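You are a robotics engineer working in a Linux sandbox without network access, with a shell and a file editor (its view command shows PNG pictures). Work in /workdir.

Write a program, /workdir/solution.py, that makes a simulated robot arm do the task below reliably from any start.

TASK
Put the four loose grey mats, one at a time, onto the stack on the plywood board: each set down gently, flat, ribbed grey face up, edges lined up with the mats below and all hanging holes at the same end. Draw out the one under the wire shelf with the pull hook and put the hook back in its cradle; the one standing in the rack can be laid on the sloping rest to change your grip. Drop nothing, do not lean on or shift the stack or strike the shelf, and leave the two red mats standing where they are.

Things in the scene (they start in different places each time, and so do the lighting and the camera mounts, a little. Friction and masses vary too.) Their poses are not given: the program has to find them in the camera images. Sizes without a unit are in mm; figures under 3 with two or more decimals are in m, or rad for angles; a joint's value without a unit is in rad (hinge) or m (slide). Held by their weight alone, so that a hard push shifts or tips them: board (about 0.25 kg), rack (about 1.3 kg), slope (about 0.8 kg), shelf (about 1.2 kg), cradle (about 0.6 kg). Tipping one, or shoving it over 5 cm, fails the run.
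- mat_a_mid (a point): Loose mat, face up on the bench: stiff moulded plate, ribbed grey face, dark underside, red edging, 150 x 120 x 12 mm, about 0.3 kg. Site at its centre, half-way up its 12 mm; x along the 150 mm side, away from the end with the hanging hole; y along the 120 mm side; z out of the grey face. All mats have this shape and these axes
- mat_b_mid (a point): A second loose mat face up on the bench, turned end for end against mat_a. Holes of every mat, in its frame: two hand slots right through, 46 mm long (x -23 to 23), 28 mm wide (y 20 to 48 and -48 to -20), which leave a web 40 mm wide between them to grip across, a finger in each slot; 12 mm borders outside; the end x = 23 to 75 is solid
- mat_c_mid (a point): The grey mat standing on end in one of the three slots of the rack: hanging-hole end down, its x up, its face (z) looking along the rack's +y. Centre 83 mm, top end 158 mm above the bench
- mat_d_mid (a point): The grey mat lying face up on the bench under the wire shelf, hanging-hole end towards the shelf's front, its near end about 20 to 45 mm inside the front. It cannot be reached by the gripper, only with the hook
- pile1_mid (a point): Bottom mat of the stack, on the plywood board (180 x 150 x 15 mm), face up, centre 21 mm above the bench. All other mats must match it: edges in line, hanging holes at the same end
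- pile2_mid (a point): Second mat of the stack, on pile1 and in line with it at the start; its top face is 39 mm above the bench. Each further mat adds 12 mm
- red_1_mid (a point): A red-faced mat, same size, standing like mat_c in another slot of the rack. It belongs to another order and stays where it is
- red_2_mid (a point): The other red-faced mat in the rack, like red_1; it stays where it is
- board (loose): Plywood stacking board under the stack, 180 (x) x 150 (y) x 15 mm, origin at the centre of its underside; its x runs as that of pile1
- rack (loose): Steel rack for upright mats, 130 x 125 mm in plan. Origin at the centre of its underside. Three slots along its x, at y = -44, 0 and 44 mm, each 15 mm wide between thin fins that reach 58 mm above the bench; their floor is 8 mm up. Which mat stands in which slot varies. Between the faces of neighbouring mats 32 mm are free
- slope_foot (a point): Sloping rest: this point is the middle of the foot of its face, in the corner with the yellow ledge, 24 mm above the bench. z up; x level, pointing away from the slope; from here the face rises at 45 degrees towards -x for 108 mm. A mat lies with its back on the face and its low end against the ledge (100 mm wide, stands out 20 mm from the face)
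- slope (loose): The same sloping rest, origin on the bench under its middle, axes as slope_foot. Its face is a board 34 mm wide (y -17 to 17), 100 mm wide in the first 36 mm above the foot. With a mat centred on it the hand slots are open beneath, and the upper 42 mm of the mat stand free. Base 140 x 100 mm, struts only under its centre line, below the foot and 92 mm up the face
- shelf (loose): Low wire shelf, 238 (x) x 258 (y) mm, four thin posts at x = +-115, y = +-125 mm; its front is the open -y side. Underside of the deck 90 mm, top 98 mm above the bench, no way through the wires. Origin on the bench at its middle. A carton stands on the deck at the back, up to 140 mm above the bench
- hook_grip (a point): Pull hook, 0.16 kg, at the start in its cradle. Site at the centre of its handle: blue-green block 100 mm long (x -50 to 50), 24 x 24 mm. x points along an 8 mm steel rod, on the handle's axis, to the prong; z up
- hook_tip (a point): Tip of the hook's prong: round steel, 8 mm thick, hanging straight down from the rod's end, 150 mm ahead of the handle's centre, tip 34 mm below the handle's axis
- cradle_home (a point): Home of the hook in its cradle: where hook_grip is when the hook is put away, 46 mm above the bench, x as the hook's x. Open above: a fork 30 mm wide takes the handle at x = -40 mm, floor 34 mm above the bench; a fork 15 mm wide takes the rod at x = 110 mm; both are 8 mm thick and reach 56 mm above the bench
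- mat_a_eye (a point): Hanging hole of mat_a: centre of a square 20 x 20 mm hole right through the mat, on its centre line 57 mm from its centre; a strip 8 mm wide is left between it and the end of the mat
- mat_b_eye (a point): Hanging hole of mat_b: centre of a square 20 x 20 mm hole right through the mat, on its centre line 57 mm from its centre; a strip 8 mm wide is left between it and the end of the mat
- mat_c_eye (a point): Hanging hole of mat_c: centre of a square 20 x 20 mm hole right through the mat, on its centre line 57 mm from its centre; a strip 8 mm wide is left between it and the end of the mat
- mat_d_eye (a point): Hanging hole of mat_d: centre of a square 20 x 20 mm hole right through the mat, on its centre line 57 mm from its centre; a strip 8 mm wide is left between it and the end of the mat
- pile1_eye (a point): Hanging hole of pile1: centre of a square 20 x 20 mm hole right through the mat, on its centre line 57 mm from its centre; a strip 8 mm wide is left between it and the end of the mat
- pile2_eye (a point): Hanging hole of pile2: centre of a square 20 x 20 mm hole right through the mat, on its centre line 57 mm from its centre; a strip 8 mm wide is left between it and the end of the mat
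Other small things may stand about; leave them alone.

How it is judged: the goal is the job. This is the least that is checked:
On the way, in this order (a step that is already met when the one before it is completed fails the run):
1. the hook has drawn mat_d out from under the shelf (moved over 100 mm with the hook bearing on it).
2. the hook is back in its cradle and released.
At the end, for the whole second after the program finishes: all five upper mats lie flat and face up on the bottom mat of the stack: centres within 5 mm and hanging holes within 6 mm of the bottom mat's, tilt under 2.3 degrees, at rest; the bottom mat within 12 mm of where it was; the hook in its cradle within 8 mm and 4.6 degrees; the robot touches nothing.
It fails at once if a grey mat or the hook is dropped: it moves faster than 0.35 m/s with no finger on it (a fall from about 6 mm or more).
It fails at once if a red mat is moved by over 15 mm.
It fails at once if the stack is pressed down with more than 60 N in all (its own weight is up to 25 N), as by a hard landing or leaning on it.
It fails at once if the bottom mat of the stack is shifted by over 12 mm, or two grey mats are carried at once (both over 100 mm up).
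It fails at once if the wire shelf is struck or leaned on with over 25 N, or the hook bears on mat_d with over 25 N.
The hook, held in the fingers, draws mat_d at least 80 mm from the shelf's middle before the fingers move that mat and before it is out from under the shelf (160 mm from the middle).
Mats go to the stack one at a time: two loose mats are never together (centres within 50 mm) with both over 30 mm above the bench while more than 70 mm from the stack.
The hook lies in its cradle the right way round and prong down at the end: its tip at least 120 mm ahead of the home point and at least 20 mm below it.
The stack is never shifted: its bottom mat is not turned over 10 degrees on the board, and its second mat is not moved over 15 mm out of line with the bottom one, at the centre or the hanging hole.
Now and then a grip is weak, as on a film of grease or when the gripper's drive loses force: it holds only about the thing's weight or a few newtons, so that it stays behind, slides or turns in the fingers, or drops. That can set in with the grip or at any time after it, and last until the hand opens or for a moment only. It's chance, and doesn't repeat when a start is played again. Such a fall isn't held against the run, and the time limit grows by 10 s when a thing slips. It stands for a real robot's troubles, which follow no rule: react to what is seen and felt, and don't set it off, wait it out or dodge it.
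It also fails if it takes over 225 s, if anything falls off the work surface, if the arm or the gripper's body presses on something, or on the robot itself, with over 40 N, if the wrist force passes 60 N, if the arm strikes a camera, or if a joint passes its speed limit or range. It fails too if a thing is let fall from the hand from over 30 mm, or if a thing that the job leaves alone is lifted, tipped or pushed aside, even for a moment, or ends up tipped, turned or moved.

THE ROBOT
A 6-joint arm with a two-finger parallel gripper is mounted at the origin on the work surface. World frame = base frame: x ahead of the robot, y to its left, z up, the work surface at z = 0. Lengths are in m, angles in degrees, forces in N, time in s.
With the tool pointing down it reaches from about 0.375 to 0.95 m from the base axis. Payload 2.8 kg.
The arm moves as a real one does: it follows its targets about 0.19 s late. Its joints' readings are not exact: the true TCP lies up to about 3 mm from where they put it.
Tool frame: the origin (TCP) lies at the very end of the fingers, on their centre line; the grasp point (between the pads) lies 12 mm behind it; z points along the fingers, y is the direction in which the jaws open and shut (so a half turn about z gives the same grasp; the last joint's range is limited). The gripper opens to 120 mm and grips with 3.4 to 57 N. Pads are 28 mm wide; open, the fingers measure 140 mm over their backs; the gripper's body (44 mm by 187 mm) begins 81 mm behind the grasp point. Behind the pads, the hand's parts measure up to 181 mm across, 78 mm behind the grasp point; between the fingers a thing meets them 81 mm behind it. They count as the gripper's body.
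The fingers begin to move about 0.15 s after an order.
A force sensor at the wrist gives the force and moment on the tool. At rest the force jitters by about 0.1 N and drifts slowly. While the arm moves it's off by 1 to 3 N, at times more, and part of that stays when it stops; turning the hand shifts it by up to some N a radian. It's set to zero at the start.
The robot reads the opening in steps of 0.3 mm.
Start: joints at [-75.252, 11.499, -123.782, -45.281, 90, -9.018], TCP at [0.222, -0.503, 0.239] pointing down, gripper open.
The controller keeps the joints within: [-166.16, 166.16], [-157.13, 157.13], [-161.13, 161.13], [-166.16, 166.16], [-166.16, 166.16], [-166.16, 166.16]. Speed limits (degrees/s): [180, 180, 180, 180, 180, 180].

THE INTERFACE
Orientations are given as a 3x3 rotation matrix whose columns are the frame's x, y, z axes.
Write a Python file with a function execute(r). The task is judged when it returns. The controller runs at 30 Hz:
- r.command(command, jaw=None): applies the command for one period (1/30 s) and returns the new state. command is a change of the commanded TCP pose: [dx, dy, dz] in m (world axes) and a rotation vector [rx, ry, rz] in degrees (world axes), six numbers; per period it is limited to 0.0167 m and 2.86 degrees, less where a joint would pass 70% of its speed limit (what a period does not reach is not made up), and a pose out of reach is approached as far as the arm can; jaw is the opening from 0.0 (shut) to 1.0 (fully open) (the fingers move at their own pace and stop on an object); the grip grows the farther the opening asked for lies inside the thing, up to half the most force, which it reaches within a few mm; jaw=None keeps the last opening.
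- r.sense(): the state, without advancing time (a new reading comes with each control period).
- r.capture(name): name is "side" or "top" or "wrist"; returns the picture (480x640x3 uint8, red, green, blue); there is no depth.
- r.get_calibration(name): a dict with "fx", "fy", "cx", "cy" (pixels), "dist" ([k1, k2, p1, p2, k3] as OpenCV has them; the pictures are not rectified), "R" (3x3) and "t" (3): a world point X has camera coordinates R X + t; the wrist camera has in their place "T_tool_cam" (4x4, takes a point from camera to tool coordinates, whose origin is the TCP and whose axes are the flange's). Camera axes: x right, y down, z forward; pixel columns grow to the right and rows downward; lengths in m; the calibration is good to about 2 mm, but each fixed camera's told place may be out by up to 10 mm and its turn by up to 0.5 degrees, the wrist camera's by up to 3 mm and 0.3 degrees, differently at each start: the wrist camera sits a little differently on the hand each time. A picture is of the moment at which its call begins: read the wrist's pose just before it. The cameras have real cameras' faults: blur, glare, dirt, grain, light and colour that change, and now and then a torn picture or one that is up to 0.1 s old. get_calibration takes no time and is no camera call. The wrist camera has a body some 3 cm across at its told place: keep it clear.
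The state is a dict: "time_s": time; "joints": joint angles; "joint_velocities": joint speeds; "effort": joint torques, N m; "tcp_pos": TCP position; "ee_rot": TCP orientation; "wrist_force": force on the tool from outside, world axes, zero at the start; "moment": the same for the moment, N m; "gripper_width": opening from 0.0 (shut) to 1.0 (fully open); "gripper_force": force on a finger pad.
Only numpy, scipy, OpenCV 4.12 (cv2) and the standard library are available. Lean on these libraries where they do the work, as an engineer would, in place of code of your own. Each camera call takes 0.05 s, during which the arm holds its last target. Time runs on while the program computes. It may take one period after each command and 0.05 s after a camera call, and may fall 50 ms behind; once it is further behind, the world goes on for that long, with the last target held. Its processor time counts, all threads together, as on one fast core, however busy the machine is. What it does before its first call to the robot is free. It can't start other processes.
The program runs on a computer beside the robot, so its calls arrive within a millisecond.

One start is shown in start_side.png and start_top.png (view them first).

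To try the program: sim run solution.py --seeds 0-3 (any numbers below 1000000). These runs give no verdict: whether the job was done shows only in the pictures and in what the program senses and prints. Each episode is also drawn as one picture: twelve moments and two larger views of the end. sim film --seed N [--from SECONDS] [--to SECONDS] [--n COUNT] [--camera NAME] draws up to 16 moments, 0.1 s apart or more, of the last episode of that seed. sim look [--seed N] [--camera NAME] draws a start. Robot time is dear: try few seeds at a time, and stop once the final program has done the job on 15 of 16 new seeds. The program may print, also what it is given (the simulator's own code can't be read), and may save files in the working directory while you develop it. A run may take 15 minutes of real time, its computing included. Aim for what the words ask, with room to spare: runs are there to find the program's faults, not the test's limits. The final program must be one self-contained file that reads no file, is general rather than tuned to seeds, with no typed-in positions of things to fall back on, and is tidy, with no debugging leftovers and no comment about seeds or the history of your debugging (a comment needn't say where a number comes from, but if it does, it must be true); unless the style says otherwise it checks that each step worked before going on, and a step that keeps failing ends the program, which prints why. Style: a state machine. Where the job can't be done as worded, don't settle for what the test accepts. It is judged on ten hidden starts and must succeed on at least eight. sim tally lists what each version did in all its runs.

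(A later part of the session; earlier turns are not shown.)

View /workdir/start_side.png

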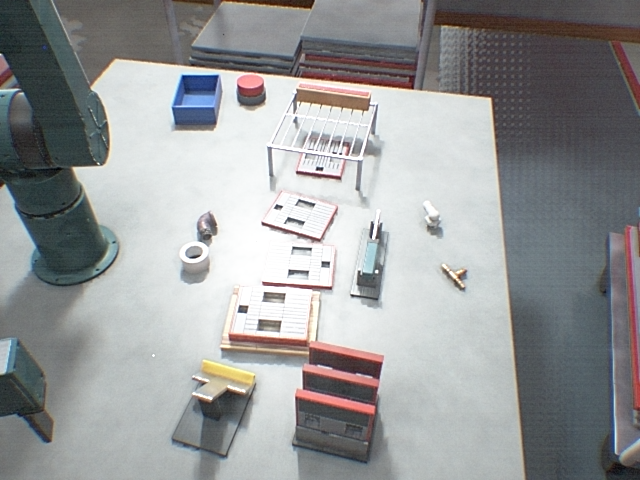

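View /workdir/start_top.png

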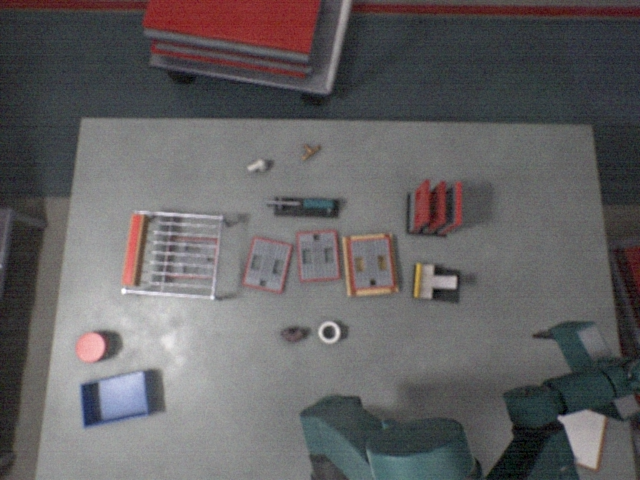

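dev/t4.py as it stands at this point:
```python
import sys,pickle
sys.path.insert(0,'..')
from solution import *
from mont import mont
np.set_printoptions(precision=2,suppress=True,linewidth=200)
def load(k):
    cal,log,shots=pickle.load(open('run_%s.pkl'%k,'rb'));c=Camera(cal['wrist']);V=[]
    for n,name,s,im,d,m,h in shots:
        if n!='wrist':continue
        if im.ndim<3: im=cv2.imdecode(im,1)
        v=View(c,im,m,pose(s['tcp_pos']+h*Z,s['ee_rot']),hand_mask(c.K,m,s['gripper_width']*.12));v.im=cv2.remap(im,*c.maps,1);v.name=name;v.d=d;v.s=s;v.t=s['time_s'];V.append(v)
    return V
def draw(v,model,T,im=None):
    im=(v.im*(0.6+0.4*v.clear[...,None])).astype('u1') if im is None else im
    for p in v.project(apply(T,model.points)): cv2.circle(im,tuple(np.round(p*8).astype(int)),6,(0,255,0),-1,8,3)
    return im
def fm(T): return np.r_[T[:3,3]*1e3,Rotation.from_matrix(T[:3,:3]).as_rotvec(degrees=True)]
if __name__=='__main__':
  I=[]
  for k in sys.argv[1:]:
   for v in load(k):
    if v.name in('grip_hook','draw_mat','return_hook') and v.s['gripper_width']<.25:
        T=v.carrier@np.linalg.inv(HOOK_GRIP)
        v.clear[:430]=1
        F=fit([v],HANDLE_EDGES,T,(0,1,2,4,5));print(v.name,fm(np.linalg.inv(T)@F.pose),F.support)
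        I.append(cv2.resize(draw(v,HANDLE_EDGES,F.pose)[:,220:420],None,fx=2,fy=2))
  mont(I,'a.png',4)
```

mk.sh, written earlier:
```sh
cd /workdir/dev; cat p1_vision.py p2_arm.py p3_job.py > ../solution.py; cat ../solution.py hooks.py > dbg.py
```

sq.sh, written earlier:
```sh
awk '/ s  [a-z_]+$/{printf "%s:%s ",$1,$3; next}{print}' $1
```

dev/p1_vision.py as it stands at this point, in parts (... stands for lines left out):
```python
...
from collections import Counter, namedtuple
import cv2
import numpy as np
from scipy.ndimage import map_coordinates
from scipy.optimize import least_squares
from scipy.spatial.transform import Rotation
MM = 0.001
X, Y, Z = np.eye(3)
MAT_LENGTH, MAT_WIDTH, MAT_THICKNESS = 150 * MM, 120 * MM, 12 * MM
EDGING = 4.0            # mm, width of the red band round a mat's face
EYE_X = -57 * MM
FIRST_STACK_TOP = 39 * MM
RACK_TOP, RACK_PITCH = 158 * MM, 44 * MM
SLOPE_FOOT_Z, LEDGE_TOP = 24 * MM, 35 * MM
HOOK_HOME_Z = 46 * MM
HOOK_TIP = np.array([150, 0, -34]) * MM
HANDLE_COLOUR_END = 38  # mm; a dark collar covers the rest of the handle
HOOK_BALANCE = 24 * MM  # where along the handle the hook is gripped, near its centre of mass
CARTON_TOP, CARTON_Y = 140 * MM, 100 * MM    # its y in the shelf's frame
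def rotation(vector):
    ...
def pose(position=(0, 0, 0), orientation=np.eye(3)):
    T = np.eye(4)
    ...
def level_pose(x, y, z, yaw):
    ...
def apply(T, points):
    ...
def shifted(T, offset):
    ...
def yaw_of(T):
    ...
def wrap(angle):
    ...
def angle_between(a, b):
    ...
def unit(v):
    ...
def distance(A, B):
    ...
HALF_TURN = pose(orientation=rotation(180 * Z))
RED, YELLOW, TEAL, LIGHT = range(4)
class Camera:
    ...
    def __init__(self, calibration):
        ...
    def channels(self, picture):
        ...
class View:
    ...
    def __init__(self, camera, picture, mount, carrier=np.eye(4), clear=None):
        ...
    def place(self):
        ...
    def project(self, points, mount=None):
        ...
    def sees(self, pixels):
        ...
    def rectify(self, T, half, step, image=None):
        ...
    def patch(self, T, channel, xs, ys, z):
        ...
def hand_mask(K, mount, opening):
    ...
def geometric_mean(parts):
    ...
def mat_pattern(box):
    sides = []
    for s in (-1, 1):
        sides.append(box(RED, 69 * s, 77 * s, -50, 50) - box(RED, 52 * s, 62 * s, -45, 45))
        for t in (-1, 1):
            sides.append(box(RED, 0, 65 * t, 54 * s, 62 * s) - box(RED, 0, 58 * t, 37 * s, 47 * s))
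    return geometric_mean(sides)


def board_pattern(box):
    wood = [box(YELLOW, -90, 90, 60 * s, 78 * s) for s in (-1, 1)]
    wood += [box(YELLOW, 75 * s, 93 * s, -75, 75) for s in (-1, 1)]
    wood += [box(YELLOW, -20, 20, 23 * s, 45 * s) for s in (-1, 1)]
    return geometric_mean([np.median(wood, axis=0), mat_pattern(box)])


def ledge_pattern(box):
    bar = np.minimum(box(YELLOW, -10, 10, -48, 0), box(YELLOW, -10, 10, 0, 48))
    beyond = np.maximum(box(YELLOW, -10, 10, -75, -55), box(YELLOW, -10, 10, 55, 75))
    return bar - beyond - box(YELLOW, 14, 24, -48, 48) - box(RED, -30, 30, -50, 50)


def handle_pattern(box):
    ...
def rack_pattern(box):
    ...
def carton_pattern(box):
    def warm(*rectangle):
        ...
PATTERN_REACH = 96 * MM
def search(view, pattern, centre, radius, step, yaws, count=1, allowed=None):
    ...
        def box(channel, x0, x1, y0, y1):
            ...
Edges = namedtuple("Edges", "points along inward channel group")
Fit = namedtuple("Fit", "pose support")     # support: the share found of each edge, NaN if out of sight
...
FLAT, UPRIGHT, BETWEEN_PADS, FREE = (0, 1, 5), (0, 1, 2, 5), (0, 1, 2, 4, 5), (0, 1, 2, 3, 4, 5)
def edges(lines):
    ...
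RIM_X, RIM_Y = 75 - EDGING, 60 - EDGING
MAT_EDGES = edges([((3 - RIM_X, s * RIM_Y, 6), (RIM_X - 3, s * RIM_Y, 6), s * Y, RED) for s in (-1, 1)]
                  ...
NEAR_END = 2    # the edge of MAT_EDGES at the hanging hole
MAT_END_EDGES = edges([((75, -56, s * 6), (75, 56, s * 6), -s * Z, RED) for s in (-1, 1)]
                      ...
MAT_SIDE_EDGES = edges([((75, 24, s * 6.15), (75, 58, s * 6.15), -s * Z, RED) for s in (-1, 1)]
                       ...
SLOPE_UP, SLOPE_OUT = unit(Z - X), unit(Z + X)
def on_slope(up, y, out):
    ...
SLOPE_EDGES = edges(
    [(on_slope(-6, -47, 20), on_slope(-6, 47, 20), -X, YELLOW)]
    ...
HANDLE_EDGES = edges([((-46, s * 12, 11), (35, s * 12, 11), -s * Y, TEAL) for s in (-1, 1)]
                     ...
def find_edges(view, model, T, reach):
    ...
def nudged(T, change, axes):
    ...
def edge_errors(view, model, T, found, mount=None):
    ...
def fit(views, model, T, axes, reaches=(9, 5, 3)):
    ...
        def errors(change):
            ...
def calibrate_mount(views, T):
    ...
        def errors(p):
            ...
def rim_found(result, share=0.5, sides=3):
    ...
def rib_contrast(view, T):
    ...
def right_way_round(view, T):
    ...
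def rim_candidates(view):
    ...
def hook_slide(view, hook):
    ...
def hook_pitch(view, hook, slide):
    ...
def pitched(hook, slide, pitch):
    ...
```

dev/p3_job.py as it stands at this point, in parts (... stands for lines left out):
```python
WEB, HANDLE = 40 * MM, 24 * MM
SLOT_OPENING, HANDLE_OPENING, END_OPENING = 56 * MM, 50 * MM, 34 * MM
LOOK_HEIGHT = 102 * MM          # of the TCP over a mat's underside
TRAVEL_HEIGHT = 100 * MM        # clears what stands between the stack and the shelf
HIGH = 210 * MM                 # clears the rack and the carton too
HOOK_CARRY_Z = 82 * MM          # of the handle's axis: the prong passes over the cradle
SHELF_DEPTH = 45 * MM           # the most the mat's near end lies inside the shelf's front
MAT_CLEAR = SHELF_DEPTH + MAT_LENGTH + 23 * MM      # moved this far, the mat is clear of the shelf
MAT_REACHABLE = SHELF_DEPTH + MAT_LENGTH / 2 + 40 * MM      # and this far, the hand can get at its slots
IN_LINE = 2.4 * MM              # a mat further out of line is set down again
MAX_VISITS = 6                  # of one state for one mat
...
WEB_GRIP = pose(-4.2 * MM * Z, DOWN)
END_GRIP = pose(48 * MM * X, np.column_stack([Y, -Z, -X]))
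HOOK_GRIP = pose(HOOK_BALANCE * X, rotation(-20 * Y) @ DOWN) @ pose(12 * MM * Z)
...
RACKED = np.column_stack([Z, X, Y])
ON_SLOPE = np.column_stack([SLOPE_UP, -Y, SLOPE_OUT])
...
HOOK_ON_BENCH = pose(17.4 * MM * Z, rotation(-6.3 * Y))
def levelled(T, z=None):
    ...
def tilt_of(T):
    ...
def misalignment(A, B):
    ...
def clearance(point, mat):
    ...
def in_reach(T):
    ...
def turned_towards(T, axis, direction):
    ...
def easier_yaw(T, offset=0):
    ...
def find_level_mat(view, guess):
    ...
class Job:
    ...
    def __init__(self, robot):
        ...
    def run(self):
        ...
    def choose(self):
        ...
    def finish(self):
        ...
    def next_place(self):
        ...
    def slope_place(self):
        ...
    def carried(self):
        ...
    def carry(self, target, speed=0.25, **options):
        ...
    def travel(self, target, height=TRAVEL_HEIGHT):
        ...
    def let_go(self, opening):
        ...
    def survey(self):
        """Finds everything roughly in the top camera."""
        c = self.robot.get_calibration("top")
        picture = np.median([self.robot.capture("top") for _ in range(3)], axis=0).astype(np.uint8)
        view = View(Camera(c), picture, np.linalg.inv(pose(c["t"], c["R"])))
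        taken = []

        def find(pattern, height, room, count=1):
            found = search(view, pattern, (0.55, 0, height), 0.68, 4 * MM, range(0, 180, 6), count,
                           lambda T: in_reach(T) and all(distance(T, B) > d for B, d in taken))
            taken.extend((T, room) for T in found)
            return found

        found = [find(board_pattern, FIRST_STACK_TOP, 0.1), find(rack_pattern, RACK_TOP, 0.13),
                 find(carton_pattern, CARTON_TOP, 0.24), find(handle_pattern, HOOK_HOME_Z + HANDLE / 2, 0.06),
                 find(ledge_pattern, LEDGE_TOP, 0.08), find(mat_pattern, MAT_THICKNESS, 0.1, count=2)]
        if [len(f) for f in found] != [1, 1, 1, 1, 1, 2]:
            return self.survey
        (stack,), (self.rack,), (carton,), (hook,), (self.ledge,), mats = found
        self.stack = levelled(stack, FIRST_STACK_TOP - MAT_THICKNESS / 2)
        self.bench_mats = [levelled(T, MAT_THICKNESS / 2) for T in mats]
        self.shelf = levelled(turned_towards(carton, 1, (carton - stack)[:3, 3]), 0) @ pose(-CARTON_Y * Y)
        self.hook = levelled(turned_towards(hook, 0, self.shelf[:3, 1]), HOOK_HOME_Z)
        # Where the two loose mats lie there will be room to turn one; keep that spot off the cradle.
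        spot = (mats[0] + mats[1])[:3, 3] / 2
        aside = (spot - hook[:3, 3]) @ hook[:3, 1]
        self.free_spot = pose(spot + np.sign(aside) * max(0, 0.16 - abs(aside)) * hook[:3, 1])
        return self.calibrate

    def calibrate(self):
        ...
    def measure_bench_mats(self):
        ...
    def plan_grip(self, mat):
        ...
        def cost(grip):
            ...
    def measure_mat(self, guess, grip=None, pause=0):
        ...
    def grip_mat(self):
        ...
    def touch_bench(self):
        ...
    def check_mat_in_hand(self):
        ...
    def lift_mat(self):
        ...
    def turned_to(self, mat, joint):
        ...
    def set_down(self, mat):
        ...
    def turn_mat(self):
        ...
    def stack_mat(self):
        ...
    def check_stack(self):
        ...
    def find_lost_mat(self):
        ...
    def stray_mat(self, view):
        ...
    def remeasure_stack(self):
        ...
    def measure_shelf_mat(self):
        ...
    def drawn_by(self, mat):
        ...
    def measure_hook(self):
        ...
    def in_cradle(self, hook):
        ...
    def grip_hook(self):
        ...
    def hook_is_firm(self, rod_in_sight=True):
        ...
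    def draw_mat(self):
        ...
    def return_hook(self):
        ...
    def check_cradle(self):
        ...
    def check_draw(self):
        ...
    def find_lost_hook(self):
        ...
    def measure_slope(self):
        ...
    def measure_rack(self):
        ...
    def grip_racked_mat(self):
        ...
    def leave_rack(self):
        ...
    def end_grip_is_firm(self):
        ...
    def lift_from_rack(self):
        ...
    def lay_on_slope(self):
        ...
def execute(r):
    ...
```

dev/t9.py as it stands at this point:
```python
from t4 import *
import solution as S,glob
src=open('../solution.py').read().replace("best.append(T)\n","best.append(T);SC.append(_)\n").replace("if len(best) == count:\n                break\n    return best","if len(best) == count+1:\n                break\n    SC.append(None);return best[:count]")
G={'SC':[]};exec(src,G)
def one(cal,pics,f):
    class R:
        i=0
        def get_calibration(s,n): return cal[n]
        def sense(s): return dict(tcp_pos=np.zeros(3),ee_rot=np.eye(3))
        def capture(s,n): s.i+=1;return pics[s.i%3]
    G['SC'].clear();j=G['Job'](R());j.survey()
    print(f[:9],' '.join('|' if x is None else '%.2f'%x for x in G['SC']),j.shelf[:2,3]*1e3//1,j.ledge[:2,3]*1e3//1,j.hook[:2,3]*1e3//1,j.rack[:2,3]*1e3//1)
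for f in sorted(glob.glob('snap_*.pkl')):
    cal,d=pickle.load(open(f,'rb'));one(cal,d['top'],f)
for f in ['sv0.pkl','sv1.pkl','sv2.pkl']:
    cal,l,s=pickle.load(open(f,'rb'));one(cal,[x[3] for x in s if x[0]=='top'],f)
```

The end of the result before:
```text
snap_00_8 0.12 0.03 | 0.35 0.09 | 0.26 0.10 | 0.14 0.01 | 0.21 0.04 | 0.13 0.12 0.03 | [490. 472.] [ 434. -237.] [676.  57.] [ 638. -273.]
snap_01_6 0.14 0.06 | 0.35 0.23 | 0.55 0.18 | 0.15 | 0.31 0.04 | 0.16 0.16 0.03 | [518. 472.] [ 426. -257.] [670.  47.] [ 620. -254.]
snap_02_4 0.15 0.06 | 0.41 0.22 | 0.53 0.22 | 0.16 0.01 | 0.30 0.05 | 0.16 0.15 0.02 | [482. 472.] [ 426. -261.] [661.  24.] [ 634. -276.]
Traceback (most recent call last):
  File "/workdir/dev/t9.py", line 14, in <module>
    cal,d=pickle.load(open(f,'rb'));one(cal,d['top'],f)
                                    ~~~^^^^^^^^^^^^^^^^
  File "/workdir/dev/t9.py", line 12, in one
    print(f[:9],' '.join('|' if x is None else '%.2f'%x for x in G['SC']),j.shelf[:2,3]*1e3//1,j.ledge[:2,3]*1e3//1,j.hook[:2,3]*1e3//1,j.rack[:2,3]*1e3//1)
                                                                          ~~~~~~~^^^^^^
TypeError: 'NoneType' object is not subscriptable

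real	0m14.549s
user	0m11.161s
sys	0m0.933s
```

```bash
cd /workdir/dev; cat > t10.py <<'E'
from t4 import *
import glob
cal,d=pickle.load(open(glob.glob('snap_03*')[0],'rb'));c=cal['top']
p=np.median(d['top'],0).astype('u1')
v=View(Camera(c),p,np.linalg.inv(pose(c['t'],c['R'])))
for pat,z in [(board_pattern,.039),(rack_pattern,.158),(carton_pattern,.14),(handle_pattern,.058),(ledge_pattern,.035),(mat_pattern,.012)]: print([ (T[:2,3]*1e3//1) for T in search(v,pat,(.55,0,z),.68,.004,range(0,180,6),3,in_reach)])
mont([cv2.resize(x[120:330,100:500],None,fx=2,fy=2) for x in (p,np.uint8(np.clip(v.colours[...,:3]*800,0,255)))],'a.png',1)
E
python3 t10.py
```

View /workdir/dev/a.png

```text
[array([465., 571.]), array([ 437., -107.]), array([ 503., -243.])]
[array([ 618., -248.]), array([ 444., -787.]), array([429., 571.])]
[array([469., 575.]), array([ 605., -241.]), array([441., -37.])]
[array([657.,  24.]), array([ 438., -208.])]
[array([ 431., -251.]), array([812.,  85.]), array([586., 608.])]
[array([435., 213.]), array([450., 452.]), array([454.,  56.])]
```

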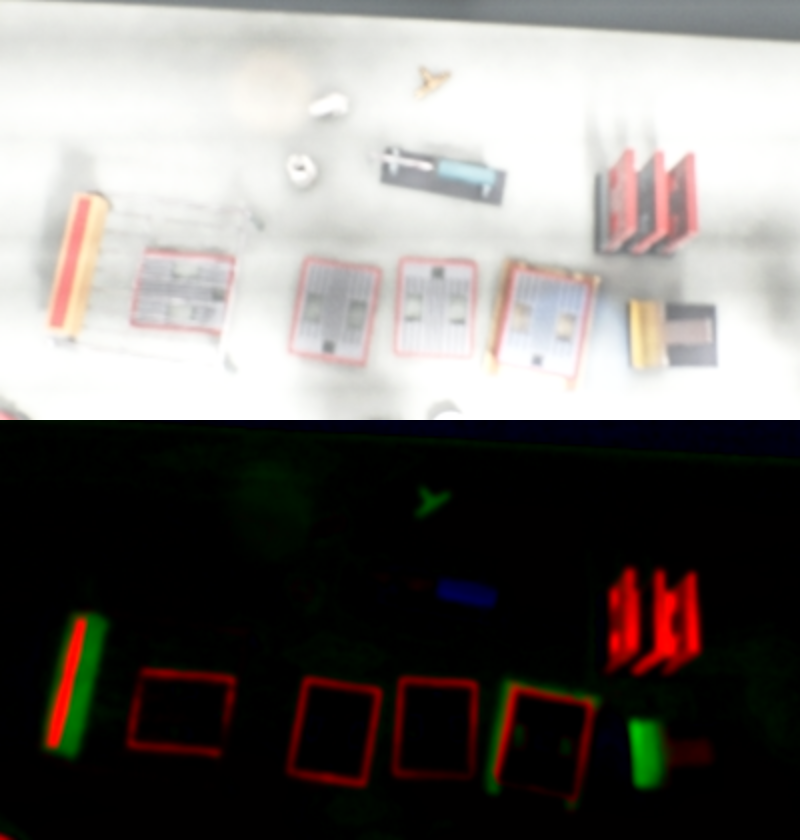

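```bash
cd /workdir/dev; python3 - <<'E'
s=open('p1_vision.py').read()
a=s.index("def board_pattern");b=s.index("def ledge_pattern")
s=s[:a]+s[b:]
open('p1_vision.py','w').write(s)
s=open('p3_job.py').read()
a=s.index("        taken = []");b=s.index("        self.stack = levelled(stack, FIRST")
s=s[:a]+'''
        def find(pattern, height, avoid=(), count=1):
            return search(view, pattern, (0.55, 0, height), 0.68, 4 * MM, range(0, 180, 6), count,
                          lambda T: in_reach(T) and all(distance(T, B) > 0.1 for B in avoid))

        def wood(T):
            return np.nanmean(view.patch(T, YELLOW, range(-87, 88, 3), range(-72, 73, 3), 0))

        rack = find(rack_pattern, RACK_TOP)
        mats = find(mat_pattern, MAT_THICKNESS, rack, count=5)
        carton = find(carton_pattern, CARTON_TOP, rack + mats[:3])
        mats = [T for T in mats if all(distance(T, B) > 0.24 for B in carton)][:3]
        ledge = find(ledge_pattern, LEDGE_TOP, rack + mats + carton)
        hook = find(handle_pattern, HOOK_HOME_Z + HANDLE / 2)
        if not (rack and carton and ledge and hook and len(mats) == 3):
            return self.survey
        self.rack, self.ledge, carton, hook = rack[0], ledge[0], carton[0], hook[0]
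        *mats, stack = sorted(mats, key=wood)
'''+s[b:]
open('p3_job.py','w').write(s)
E
sh mk.sh; sed -i 's/j.rack\[:2,3\]\*1e3\/\/1)/j.rack[:2,3]*1e3\/\/1,j.stack[:2,3]*1e3\/\/1,[int(m[1,3]*1e3) for m in j.bench_mats])/' t9.py; python3 t9.py
```

```text
snap_00_8 0.35 0.09 | 0.14 0.13 0.12 0.04 0.03 0.03 | 0.26 0.10 | 0.21 0.04 | 0.14 0.01 | [490. 472.] [ 434. -237.] [676.  57.] [ 638. -273.] [495. -95.] [216, 65]
snap_01_6 0.35 0.23 | 0.16 0.16 0.16 0.10 0.09 0.03 | 0.55 0.18 | 0.31 0.04 | 0.15 | [518. 472.] [ 426. -257.] [670.  47.] [ 620. -254.] [456. -91.] [217, 63]
snap_02_4 0.41 0.22 | 0.17 0.16 0.15 0.10 0.10 0.03 | 0.53 0.22 | 0.30 0.05 | 0.16 0.01 | [482. 472.] [ 426. -261.] [661.  24.] [ 634. -276.] [ 489. -119.] [215, 57]
snap_03_4 0.21 0.06 | 0.10 0.08 0.07 0.06 0.05 0.03 | 0.26 0.07 | 0.15 0.03 | 0.06 0.01 | [459. 476.] [ 431. -251.] [657.  24.] [ 618. -248.] [ 440. -112.] [56, 213]
snap_04_8 0.55 0.10 | 0.17 0.15 0.15 0.08 0.07 0.03 | 0.42 0.10 | 0.22 0.04 | 0.16 0.02 | [470. 480.] [ 412. -224.] [644.  17.] [ 610. -268.] [ 474. -112.] [68, 214]
snap_05_1 0.42 0.12 | 0.16 0.16 0.15 0.10 0.09 0.05 | 0.55 0.08 | 0.29 0.03 | 0.11 0.01 | [510. 472.] [ 425. -271.] [637.  63.] [ 618. -260.] [ 466. -120.] [207, 51]
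snap_06_7 0.16 0.13 | 0.15 0.15 0.15 0.15 0.05 0.04 | 0.57 0.11 | 0.30 0.03 | 0.12 | [474. 472.] [ 427. -245.] [655.   5.] [ 639. -259.] [479. -98.] [218, 62]
snap_07_5 0.24 0.17 | 0.13 0.12 0.12 0.09 0.07 0.03 | 0.49 0.16 | 0.26 0.04 | 0.10 0.01 | [470. 484.] [ 434. -216.] [648.  54.] [ 622. -260.] [ 480. -108.] [61, 219]
snap_08_6 0.39 0.15 | 0.17 0.16 0.16 0.07 0.07 0.05 | 0.57 0.15 | 0.29 0.04 | 0.13 0.01 | [522. 484.] [ 450. -232.] [650.  48.] [ 642. -268.] [472. -89.] [222, 68]
snap_09_4 0.44 0.13 | 0.14 0.14 0.13 0.13 0.04 0.04 | 0.49 0.10 | 0.30 0.04 | 0.12 0.02 | [470. 468.] [ 427. -247.] [667.  45.] [ 622. -276.] [ 454. -120.] [206, 47]
snap_10_7 0.35 0.09 | 0.12 0.11 0.08 0.08 0.07 0.02 | 0.29 0.12 | 0.26 0.04 | 0.12 0.01 | [466. 467.] [ 438. -245.] [672.  18.] [ 630. -274.] [ 467. -100.] [211, 63]
snap_11_6 0.42 0.32 | 0.15 0.14 0.14 0.13 0.04 0.04 | 0.36 0.24 | 0.28 0.04 | 0.10 | [476. 486.] [ 440. -234.] [667.  68.] [ 634. -264.] [ 490. -103.] [222, 65]
snap_12_4 0.50 0.12 | 0.15 0.13 0.12 0.09 0.04 0.04 | 0.53 0.08 | 0.17 0.05 | 0.13 0.02 | [458. 464.] [ 434. -228.] [678.  38.] [ 629. -274.] [ 458. -124.] [211, 48]
snap_13_5 0.40 0.22 | 0.15 0.15 0.15 0.15 0.05 0.04 | 0.57 0.22 | 0.30 0.04 | 0.10 | [490. 468.] [ 443. -251.] [671.  51.] [ 626. -289.] [ 473. -113.] [203, 48]
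snap_14_8 0.40 0.12 | 0.16 0.16 0.15 0.07 0.03 0.02 | 0.20 0.16 | 0.24 0.06 | 0.18 0.02 | [449. 461.] [ 438. -237.] [642.  80.] [ 616. -247.] [ 450. -100.] [224, 69]
snap_15_7 0.26 0.13 | 0.16 0.15 0.14 0.14 0.08 0.04 | 0.50 0.14 | 0.27 0.04 | 0.10 0.02 | [477. 458.] [ 433. -266.] [666.  19.] [ 614. -267.] [ 442. -124.] [60, 209]
snap_16_7 0.38 0.22 | 0.15 0.15 0.14 0.11 0.08 0.03 | 0.57 0.25 | 0.25 0.05 | 0.16 0.01 | [466. 472.] [ 418. -232.] [640.  58.] [ 622. -272.] [ 453. -115.] [60, 213]
snap_17_6 0.38 0.15 | 0.14 0.14 0.13 0.07 0.05 0.04 | 0.55 0.17 | 0.31 0.05 | 0.13 0.01 | [490. 464.] [ 429. -233.] [680.  57.] [ 635. -263.] [ 486. -120.] [206, 48]
snap_18_8 0.28 0.11 | 0.18 0.16 0.16 0.11 0.08 0.05 | 0.54 0.08 | 0.25 0.04 | 0.12 0.01 | [480. 489.] [ 415. -252.] [672.  76.] [ 618. -268.] [484. -90.] [220, 68]
snap_19_9 0.38 0.10 | 0.16 0.15 0.14 0.07 0.05 0.03 | 0.45 0.10 | 0.24 0.05 | 0.16 0.02 | [473. 462.] [ 420. -236.] [662.  47.] [ 638. -248.] [ 441. -110.] [209, 60]
sv0.pkl 0.39 0.26 | 0.16 0.15 0.15 0.10 0.05 0.03 | 0.21 0.16 | 0.19 0.05 | 0.18 0.01 | [490. 472.] [ 450. -237.] [666.  36.] [ 634. -273.] [ 465. -116.] [213, 57]
sv1.pkl 0.42 0.15 | 0.17 0.16 0.14 0.13 0.12 0.04 | 0.60 0.22 | 0.31 0.05 | 0.12 0.01 | [494. 468.] [ 422. -252.] [641.  11.] [ 622. -256.] [ 482. -110.] [211, 57]
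sv2.pkl 0.49 0.16 | 0.14 0.14 0.14 0.05 0.04 0.02 | 0.29 0.11 | 0.27 0.05 | 0.14 0.01 | [486. 464.] [ 419. -255.] [658.  32.] [ 613. -263.] [ 483. -102.] [212, 56]
```

```bash
cd /workdir/dev; python3 - <<'E'
s=open('p1_vision.py').read()
s=s.replace("    return geometric_mean(sides)","    return geometric_mean([side / (1 + 4 * np.abs(side)) for side in sides])")
open('p1_vision.py','w').write(s)
E
sh mk.sh; sed -i "s/SC.append(_)/SC.append('%.2f@%d'%(_,T[1,3]*100))/; s/'%.2f'%x for x/x for x/" t9.py; python3 t9.py | cut -c1-175
```

```text
snap_00_8 0.35@-27 0.09@-78 | 0.09@-9 0.09@6 0.08@21 0.04@45 0.03@32 0.02@-21 | 0.26@57 0.10@-78 | 0.21@-23 0.04@9 | 0.14@5 0.01@11 | [490. 472.] [ 434. -237.] [676.  57.] [ 6
snap_01_6 0.35@-25 0.23@-78 | 0.10@6 0.10@21 0.10@-9 0.07@44 0.06@57 0.03@32 | 0.55@57 0.18@-79 | 0.31@-25 0.04@8 | 0.15@4 | [518. 472.] [ 426. -257.] [670.  47.] [ 620. -254.
snap_02_4 0.41@-27 0.22@-80 | 0.10@-11 0.10@21 0.10@5 0.07@44 0.06@57 0.02@56 | 0.53@57 0.22@-81 | 0.30@-26 0.05@8 | 0.16@2 0.01@-33 | [482. 472.] [ 426. -261.] [661.  24.] [ 
snap_03_4 0.21@-24 0.06@-78 | 0.07@21 0.06@45 0.06@5 0.05@-11 0.04@58 0.02@32 | 0.26@57 0.07@-79 | 0.15@-25 0.03@8 | 0.06@2 0.01@-20 | [459. 476.] [ 431. -251.] [657.  24.] [ 
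snap_04_8 0.55@-26 0.10@57 | 0.10@-11 0.09@21 0.09@6 0.06@45 0.05@58 0.03@32 | 0.42@57 0.10@-76 | 0.22@-22 0.04@9 | 0.16@1 0.02@-21 | [470. 480.] [ 412. -224.] [644.  17.] [ 6
snap_05_1 0.42@-26 0.12@56 | 0.10@-12 0.10@20 0.09@5 0.07@45 0.05@57 0.04@32 | 0.55@57 0.08@-24 | 0.29@-27 0.03@7 | 0.11@6 0.01@23 | [510. 472.] [ 425. -271.] [637.  63.] [ 61
snap_06_7 0.16@-25 0.13@56 | 0.09@21 0.09@45 0.09@-9 0.09@6 0.04@56 0.03@56 | 0.57@57 0.11@-78 | 0.30@-24 0.03@9 | 0.12@0 | [474. 472.] [ 427. -245.] [655.   5.] [ 639. -259.]
snap_07_5 0.24@-26 0.17@-79 | 0.09@22 0.08@6 0.08@-10 0.06@59 0.05@46 0.02@-22 | 0.49@58 0.16@-80 | 0.26@-21 0.04@9 | 0.10@5 0.01@-19 | [470. 484.] [ 434. -216.] [648.  54.] [
snap_08_6 0.39@-26 0.15@-78 | 0.10@6 0.10@22 0.10@-8 0.05@46 0.05@59 0.04@33 | 0.57@58 0.15@-79 | 0.29@-23 0.04@9 | 0.13@4 0.01@-65 | [522. 484.] [ 450. -232.] [650.  48.] [ 6
snap_09_4 0.44@-27 0.13@-82 | 0.09@4 0.09@20 0.08@45 0.08@-12 0.03@57 0.03@32 | 0.49@56 0.11@-4 | 0.30@-24 0.04@7 | 0.12@4 0.02@-32 | [470. 468.] [ 427. -247.] [667.  45.] [ 6
snap_10_7 0.35@-27 0.09@-76 | 0.08@-9 0.08@6 0.06@21 0.06@44 0.05@57 0.02@55 | 0.29@56 0.12@-77 | 0.26@-24 0.04@8 | 0.12@1 0.01@-66 | [466. 467.] [ 438. -245.] [672.  18.] [ 6
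snap_11_6 0.42@-26 0.32@-79 | 0.09@-10 0.09@22 0.09@6 0.09@47 0.04@59 0.03@33 | 0.36@58 0.24@-81 | 0.28@-23 0.04@9 | 0.10@6 | [476. 486.] [ 440. -234.] [667.  68.] [ 634. -264
snap_12_4 0.50@-27 0.12@55 | 0.09@-12 0.08@21 0.08@4 0.06@45 0.03@32 0.03@57 | 0.53@56 0.08@-77 | 0.17@-22 0.05@7 | 0.13@3 0.02@-22 | [458. 464.] [ 434. -228.] [678.  38.] [ 6
snap_13_5 0.40@-28 0.22@-81 | 0.10@20 0.09@4 0.09@45 0.09@-11 0.04@32 0.03@54 | 0.57@56 0.22@-82 | 0.30@-25 0.04@7 | 0.10@5 | [490. 468.] [ 443. -251.] [671.  51.] [ 626. -289
snap_14_8 0.40@-24 0.12@-75 | 0.10@6 0.09@-10 0.09@22 0.05@45 0.02@36 0.02@53 | 0.20@56 0.16@-76 | 0.24@-23 0.06@10 | 0.18@8 0.02@-30 | [449. 461.] [ 438. -237.] [642.  80.] [
snap_15_7 0.26@-26 0.13@-79 | 0.10@20 0.09@6 0.09@-12 0.09@44 0.05@56 0.03@31 | 0.50@55 0.14@-79 | 0.27@-26 0.04@8 | 0.10@1 0.02@-66 | [477. 458.] [ 433. -266.] [666.  19.] [ 
snap_16_7 0.38@-27 0.22@-78 | 0.09@6 0.09@-11 0.09@21 0.06@57 0.06@44 0.02@-22 | 0.57@57 0.25@-79 | 0.25@-23 0.05@8 | 0.16@5 0.01@-20 | [466. 472.] [ 418. -232.] [640.  58.] [
snap_17_6 0.38@-26 0.15@-79 | 0.09@20 0.09@4 0.08@-12 0.05@43 0.04@56 0.03@31 | 0.55@56 0.17@-80 | 0.31@-23 0.05@8 | 0.13@5 0.01@-11 | [490. 464.] [ 429. -233.] [680.  57.] [ 
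snap_18_8 0.28@-26 0.11@57 | 0.10@6 0.10@22 0.10@-8 0.08@47 0.05@60 0.04@33 | 0.54@58 0.08@-17 | 0.25@-25 0.04@9 | 0.12@7 0.01@-20 | [480. 489.] [ 415. -252.] [672.  76.] [ 61
snap_19_9 0.38@-24 0.10@55 | 0.10@6 0.09@20 0.09@-10 0.04@56 0.04@43 0.02@-24 | 0.45@56 0.10@-16 | 0.24@-23 0.05@8 | 0.16@4 0.02@3 | [473. 462.] [ 420. -236.] [662.  47.] [ 63
sv0.pkl 0.39@-27 0.26@-80 | 0.10@-11 0.10@5 0.09@21 0.07@46 0.04@33 0.03@-23 | 0.21@57 0.16@-81 | 0.19@-23 0.05@8 | 0.18@3 0.01@-20 | [490. 472.] [ 450. -237.] [666.  36.] [ 6
sv1.pkl 0.42@-25 0.15@-78 | 0.10@21 0.10@-10 0.09@5 0.08@44 0.07@57 0.03@56 | 0.60@56 0.22@-79 | 0.31@-25 0.05@8 | 0.12@1 0.01@4 | [494. 468.] [ 422. -252.] [641.  11.] [ 622.
sv2.pkl 0.49@-26 0.16@-79 | 0.09@-10 0.09@5 0.09@21 0.04@44 0.03@56 0.02@-24 | 0.29@56 0.11@-79 | 0.27@-25 0.05@8 | 0.14@3 0.01@-9 | [486. 464.] [ 419. -255.] [658.  32.] [ 61
```

```bash
cd /workdir/dev; python3 - <<'E'
s=open('p1_vision.py').read()
s=s.replace("for side in sides])","for side in sides]) - box(RED, -55, 55, -42, 42) / 2")
open('p1_vision.py','w').write(s)
s=open('p3_job.py').read()
a=s.index("        def find(pattern");b=s.index("        def wood")
s=s[:a]+'''        def find(pattern, height, near=(), avoid=(), count=1):
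            def allowed(T):
                return (in_reach(T) and all(distance(T, B) > 0.1 for B in avoid)
                        and (not near or any(distance(T, B) < 0.45 for B in near)))

            return search(view, pattern, (0.55, 0, height), 0.68, 4 * MM, range(0, 180, 6), count, allowed)

'''+s[b:]
a=s.index("        rack = find(rack_pattern");b=s.index("        if not (rack and")
s=s[:a]+'''        mats = find(mat_pattern, MAT_THICKNESS, count=5)
        clearest = mats[:3]
        rack = find(rack_pattern, RACK_TOP, clearest, clearest)
        carton = find(carton_pattern, CARTON_TOP, clearest, clearest + rack)
        mats = [T for T in mats if all(distance(T, B) > 0.24 for B in carton)][:3]
        ledge = find(ledge_pattern, LEDGE_TOP, mats, mats + rack + carton)
        hook = find(handle_pattern, HOOK_HOME_Z + HANDLE / 2, mats)
'''+s[b:]
s=s.replace("< 0.45 for B in near","< 0.48 for B in near")
open('p3_job.py','w').write(s)
E
sh mk.sh; python3 t9.py | cut -c1-195
```

```bash
cd /workdir; rm dev/run_*.pkl; time sim run dev/dbg.py --seeds 100-105 > dev/out.txt; sh dev/sq.sh dev/out.txt | sed 's/  */ /g; s/[0-9.]*:choose //g'
```

```text
snap_00_8 0.08@6 0.08@-9 0.08@21 0.03@45 0.02@-18 0.02@32 | 0.35@-27 0.07@56 | 0.26@57 0.08@-17 | 0.21@-23 0.04@9 | 0.14@5 0.01@11 | [490. 472.] [ 434. -237.] [676.  57.] [ 638. -273.] [495. -95.
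snap_01_6 0.09@6 0.09@21 0.09@-9 0.06@44 0.04@57 0.03@32 | 0.35@-25 0.12@56 | 0.55@57 0.09@-16 | 0.31@-25 0.04@8 | 0.15@4 | [518. 472.] [ 426. -257.] [670.  47.] [ 620. -254.] [456. -91.] [217, 6
snap_02_4 0.10@-11 0.10@21 0.10@5 0.07@44 0.05@57 0.03@-18 | 0.41@-27 0.12@56 | 0.53@57 0.08@-19 | 0.30@-26 0.05@8 | 0.16@2 0.01@-33 | [482. 472.] [ 426. -261.] [661.  24.] [ 634. -276.] [ 489. -
snap_03_4 0.07@21 0.06@45 0.06@5 0.05@-11 0.04@58 0.02@32 | 0.21@-24 0.05@57 | 0.26@57 0.06@-18 | 0.15@-25 0.03@8 | 0.06@2 0.01@-20 | [459. 476.] [ 431. -251.] [657.  24.] [ 618. -248.] [ 441. -1
snap_04_8 0.10@-11 0.09@21 0.09@6 0.06@45 0.04@58 0.03@32 | 0.55@-26 0.10@57 | 0.42@57 0.08@-19 | 0.22@-22 0.04@9 | 0.16@1 0.02@-21 | [470. 480.] [ 412. -224.] [644.  17.] [ 610. -268.] [ 474. -1
snap_05_1 0.09@-12 0.09@20 0.09@5 0.06@45 0.04@32 0.04@57 | 0.42@-26 0.12@56 | 0.55@57 0.08@-24 | 0.29@-27 0.03@7 | 0.11@6 0.01@23 | [510. 472.] [ 425. -271.] [637.  63.] [ 618. -260.] [ 466. -12
snap_06_7 0.09@21 0.09@45 0.09@6 0.09@-9 0.02@32 0.02@-17 | 0.16@-25 0.13@56 | 0.57@57 0.08@-17 | 0.30@-24 0.03@9 | 0.12@0 | [474. 472.] [ 427. -245.] [655.   5.] [ 639. -259.] [479. -98.] [218, 
snap_07_5 0.09@22 0.08@6 0.08@-10 0.05@58 0.05@46 0.02@-22 | 0.24@-26 0.10@57 | 0.49@58 0.06@60 | 0.26@-21 0.04@9 | 0.10@5 0.01@-19 | [470. 484.] [ 434. -216.] [648.  54.] [ 622. -260.] [ 484. -1
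snap_08_6 0.10@6 0.10@22 0.09@-8 0.05@46 0.04@33 0.04@59 | 0.39@-26 0.12@57 | 0.57@58 0.06@-17 | 0.29@-23 0.04@9 | 0.13@4 | [522. 484.] [ 450. -232.] [650.  48.] [ 642. -268.] [472. -89.] [222, 6
snap_09_4 0.09@4 0.09@20 0.08@45 0.08@-12 0.03@32 0.02@56 | 0.44@-27 0.10@56 | 0.49@56 0.11@-4 | 0.30@-24 0.04@7 | 0.12@4 0.02@-32 | [470. 468.] [ 427. -247.] [667.  45.] [ 622. -276.] [ 454. -12
snap_10_7 0.08@-9 0.08@6 0.06@21 0.06@44 0.04@57 0.02@-18 | 0.35@-27 0.06@55 | 0.29@56 0.08@-22 | 0.26@-24 0.04@8 | 0.12@1 | [466. 467.] [ 438. -245.] [672.  18.] [ 630. -274.] [ 467. -100.] [211
snap_11_6 0.09@-10 0.09@22 0.09@6 0.09@47 0.03@33 0.02@-22 | 0.42@-26 0.10@58 | 0.36@58 0.12@-17 | 0.28@-23 0.04@9 | 0.10@6 | [476. 486.] [ 440. -234.] [667.  68.] [ 634. -264.] [ 490. -103.] [22
snap_12_4 0.09@-12 0.08@21 0.08@4 0.06@45 0.03@32 0.02@-21 | 0.50@-27 0.12@55 | 0.53@56 0.07@-18 | 0.17@-22 0.05@7 | 0.13@3 0.02@-22 | [458. 464.] [ 434. -228.] [678.  38.] [ 629. -274.] [ 458. -
snap_13_5 0.10@20 0.09@4 0.09@45 0.09@-11 0.04@32 0.02@-26 | 0.40@-28 0.12@56 | 0.57@56 0.09@-14 | 0.30@-25 0.04@7 | 0.10@5 | [490. 468.] [ 443. -251.] [671.  51.] [ 626. -289.] [ 473. -113.] [20
snap_14_8 0.10@6 0.09@-10 0.09@22 0.05@45 0.02@-16 0.02@-23 | 0.40@-24 0.04@56 | 0.20@56 0.11@-16 | 0.24@-23 0.06@10 | 0.18@8 0.02@-30 | [449. 461.] [ 438. -237.] [642.  80.] [ 616. -247.] [ 450.
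snap_15_7 0.10@20 0.09@6 0.09@-12 0.09@44 0.04@56 0.03@31 | 0.26@-26 0.11@55 | 0.50@55 0.07@-24 | 0.27@-26 0.04@8 | 0.10@1 0.01@-34 | [477. 458.] [ 433. -266.] [666.  19.] [ 614. -267.] [ 442. -1
snap_16_7 0.09@6 0.09@21 0.09@-11 0.06@44 0.05@57 0.02@-18 | 0.38@-27 0.13@56 | 0.57@57 0.08@-17 | 0.25@-23 0.05@8 | 0.16@5 0.01@-20 | [466. 472.] [ 418. -232.] [640.  58.] [ 622. -272.] [ 453. -
snap_17_6 0.09@20 0.09@4 0.08@-12 0.05@43 0.03@56 0.03@31 | 0.38@-26 0.11@55 | 0.55@56 0.09@-18 | 0.31@-23 0.05@8 | 0.13@5 0.01@-11 | [490. 464.] [ 429. -233.] [680.  57.] [ 635. -263.] [ 486. -1
snap_18_8 0.10@6 0.10@22 0.09@-8 0.07@47 0.04@59 0.04@33 | 0.28@-26 0.11@57 | 0.54@58 0.08@-17 | 0.25@-25 0.04@9 | 0.12@7 0.01@-20 | [480. 489.] [ 415. -252.] [672.  76.] [ 618. -268.] [484. -90.
snap_19_9 0.10@6 0.09@20 0.09@-10 0.04@43 0.04@56 0.02@-13 | 0.38@-24 0.10@55 | 0.45@56 0.10@-16 | 0.24@-23 0.05@8 | 0.16@4 0.02@3 | [473. 462.] [ 420. -236.] [662.  47.] [ 638. -248.] [ 445. -11
sv0.pkl 0.10@-11 0.10@5 0.09@21 0.07@46 0.04@33 0.03@-18 | 0.39@-27 0.06@56 | 0.21@57 0.10@-18 | 0.19@-23 0.05@8 | 0.18@3 0.01@-20 | [490. 472.] [ 450. -237.] [666.  36.] [ 634. -273.] [ 465. -11
sv1.pkl 0.10@21 0.10@-10 0.09@5 0.08@44 0.06@57 0.03@-16 | 0.42@-25 0.13@56 | 0.60@56 0.11@-17 | 0.31@-25 0.05@8 | 0.12@1 0.01@4 | [494. 468.] [ 422. -252.] [641.  11.] [ 622. -256.] [ 482. -110.
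sv2.pkl 0.09@-10 0.09@5 0.09@21 0.04@44 0.03@56 0.02@-19 | 0.49@-26 0.07@55 | 0.29@56 0.07@-27 | 0.27@-25 0.05@8 | 0.14@3 0.01@-9 | [486. 464.] [ 419. -255.] [658.  32.] [ 613. -263.] [ 483. -102
```

```text
seed 100: ran (132.73 s, 1.25 s of it while the program computed)
 peaks (forces smoothed over 0.04 s; joint_speed as a share of its limit): {'wrist_N': 8.31, 'joint_speed': 0.59}
 printed:
0.0:survey 0.0:calibrate 8.9:measure_bench_mats 10.8:grip_mat 18.2:grip_mat 21.6:lift_mat the mat gives in the fingers
25.2:grip_mat 28.5:lift_mat 29.6:stack_mat 34.3:check_stack out of line by 1.5 mm
35.5:grip_mat 39.3:lift_mat 40.6:turn_mat 44.6:grip_mat 50.2:lift_mat 53.9:stack_mat 58.1:check_stack out of line by 0.7 mm
59.4:measure_shelf_mat 62.5:grip_hook 68.3:draw_mat 77.0:return_hook 83.0:check_cradle 84.4:check_draw 86.0:grip_mat 89.3:lift_mat 92.7:stack_mat 96.9:check_stack out of line by 0.7 mm
98.1:measure_slope 99.7:measure_rack 102.5:grip_racked_mat 106.5:lift_from_rack 109.4:lay_on_slope 116.5:grip_mat 121.6:lift_mat 124.1:stack_mat 129.4:check_stack out of line by 0.5 mm
130.6:finish done: four mats stacked, hook in its cradle
 LOG 5290 mount [ 3.33 -0.64 0.75] h 0.41126576888474325
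seed 101: ran (112.58 s, 1.1 s of it while the program computed)
 peaks (forces smoothed over 0.04 s; joint_speed as a share of its limit): {'wrist_N': 8.57, 'joint_speed': 0.57}
 printed:
0.0:survey 0.0:calibrate 8.8:measure_bench_mats 10.8:grip_mat 16.9:lift_mat 21.1:stack_mat 25.2:check_stack out of line by 1.4 mm
26.5:grip_mat 32.1:lift_mat 33.3:stack_mat 38.1:check_stack out of line by 0.7 mm
39.4:measure_shelf_mat 42.4:grip_hook 48.2:draw_mat 57.0:return_hook 63.1:check_cradle 64.5:check_draw 66.1:grip_mat 69.3:lift_mat 72.3:stack_mat 76.6:check_stack out of line by 0.4 mm
77.9:measure_slope 79.4:measure_rack 82.2:grip_racked_mat 86.3:lift_from_rack 89.2:lay_on_slope 96.4:grip_mat 101.5:lift_mat 103.9:stack_mat 109.2:check_stack out of line by 0.2 mm
110.5:finish done: four mats stacked, hook in its cradle
 LOG 7864 mount [ 2.94 -0.86 1.39] h 0.3774976315087733
seed 102: ran (120.14 s, 1.26 s of it while the program computed)
 peaks (forces smoothed over 0.04 s; joint_speed as a share of its limit): {'wrist_N': 8.13, 'joint_speed': 0.6}
 printed:
0.0:survey 0.0:calibrate 8.9:measure_bench_mats 10.8:grip_mat 16.9:lift_mat 21.1:stack_mat 25.5:check_stack out of line by 1.4 mm
26.8:grip_mat 32.5:lift_mat 33.8:stack_mat 38.7:check_stack out of line by 0.7 mm
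40.0:measure_shelf_mat 43.1:grip_hook 49.7:grip_hook 55.3:draw_mat 63.9:return_hook 70.2:check_cradle 71.6:check_draw 73.3:grip_mat 76.7:lift_mat 80.2:stack_mat 84.6:check_stack out of line by 0.3 mm
85.8:measure_slope 87.3:measure_rack 90.2:grip_racked_mat 94.2:lift_from_rack 97.4:lay_on_slope 104.5:grip_mat 109.7:lift_mat 112.1:stack_mat 116.7:check_stack out of line by 0.4 mm
118.0:finish done: four mats stacked, hook in its cradle
 LOG 7628 mount [ 0.54 -0.42 -2.15] h 0.39022494820919673
seed 103: ran (113.94 s, 1.66 s of it while the program computed)
 peaks (forces smoothed over 0.04 s; joint_speed as a share of its limit): {'wrist_N': 8.4, 'joint_speed': 0.58}
 printed:
0.0:survey 0.0:calibrate 9.4:measure_bench_mats 11.6:grip_mat 17.9:lift_mat 19.1:stack_mat 23.2:check_stack out of line by 1.6 mm
24.5:grip_mat 28.8:lift_mat 32.4:stack_mat 36.8:check_stack out of line by 0.3 mm
38.1:measure_shelf_mat 43.3:grip_hook 49.0:draw_mat 57.6:return_hook 63.5:check_cradle 65.0:check_draw 66.6:grip_mat 69.9:lift_mat 73.0:stack_mat 77.5:check_stack out of line by 0.7 mm
78.9:measure_slope 80.3:measure_rack 83.0:grip_racked_mat 87.1:lift_from_rack 90.1:lay_on_slope 97.4:grip_mat 102.5:lift_mat 105.0:stack_mat 110.6:check_stack out of line by 0.5 mm
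111.8:finish done: four mats stacked, hook in its cradle
 LOG 8288 mount [ 2.53 -2.03 0.33] h 0.3544297306107801
seed 104: ran (129.07 s, 1.77 s of it while the program computed)
 peaks (forces smoothed over 0.04 s; joint_speed as a share of its limit): {'wrist_N': 8.47, 'joint_speed': 0.61}
 printed:
0.0:survey 0.0:calibrate 9.3:measure_bench_mats 11.1:grip_mat 16.9:lift_mat 18.1:stack_mat 22.8:check_stack out of line by 1.4 mm
24.0:grip_mat 27.9:lift_mat 29.2:turn_mat 33.2:grip_mat 38.9:lift_mat 42.2:stack_mat 46.5:check_stack out of line by 0.1 mm
47.8:measure_shelf_mat 50.7:grip_hook 56.5:draw_mat 65.1:return_hook 71.2:check_cradle 72.8:check_draw 74.4:grip_mat 77.5:lift_mat 81.2:stack_mat 85.6:check_stack out of line by 0.7 mm
86.9:measure_slope 88.4:measure_rack 92.8:measure_rack 96.8:measure_rack 99.3:grip_racked_mat 103.3:lift_from_rack 106.2:lay_on_slope 113.3:grip_mat 118.5:lift_mat 120.9:stack_mat 125.7:check_stack out of line by 0.6 mm
126.9:finish done: four mats stacked, hook in its cradle
 LOG 5892 mount [3.4 0. 1.59] h 0.38721678032196427
seed 105: ran (116.66 s, 1.38 s of it while the program computed)
 peaks (forces smoothed over 0.04 s; joint_speed as a share of its limit): {'wrist_N': 8.72, 'joint_speed': 0.58}
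 printed:
0.0:survey 0.0:calibrate 9.0:measure_bench_mats 11.0:grip_mat 17.0:lift_mat 18.1:stack_mat 22.2:check_stack out of line by 1.4 mm
23.4:grip_mat 27.6:lift_mat 31.6:stack_mat 35.8:check_stack out of line by 0.5 mm
37.0:measure_shelf_mat 42.3:grip_hook 48.8:draw_mat 57.3:return_hook 63.5:check_cradle 64.9:check_draw 66.5:grip_mat 69.5:lift_mat 73.2:stack_mat 77.7:check_stack out of line by 0.5 mm
79.0:measure_slope 80.4:measure_rack 83.3:grip_racked_mat 87.5:lift_from_rack 90.4:lay_on_slope the mat gives in the fingers
100.8:grip_mat 105.9:lift_mat 108.4:stack_mat 113.2:check_stack out of line by 0.4 mm
114.5:finish done: four mats stacked, hook in its cradle
 LOG 7749 mount [ 0.99 -3.34 0.95] h 0.40075804213072186
seed 100 drawn, picture: /workdir/pics/film_42_100.png
seed 101 drawn, picture: /workdir/pics/film_42_101.png
seed 102 drawn, picture: /workdir/pics/film_42_102.png
seed 103 drawn, picture: /workdir/pics/film_42_103.png
seed 104 drawn, picture: /workdir/pics/film_42_104.png
seed 105 drawn, picture: /workdir/pics/film_42_105.png
6 run

real	7m58.302s
user	0m0.049s
sys	0m0.008s
```

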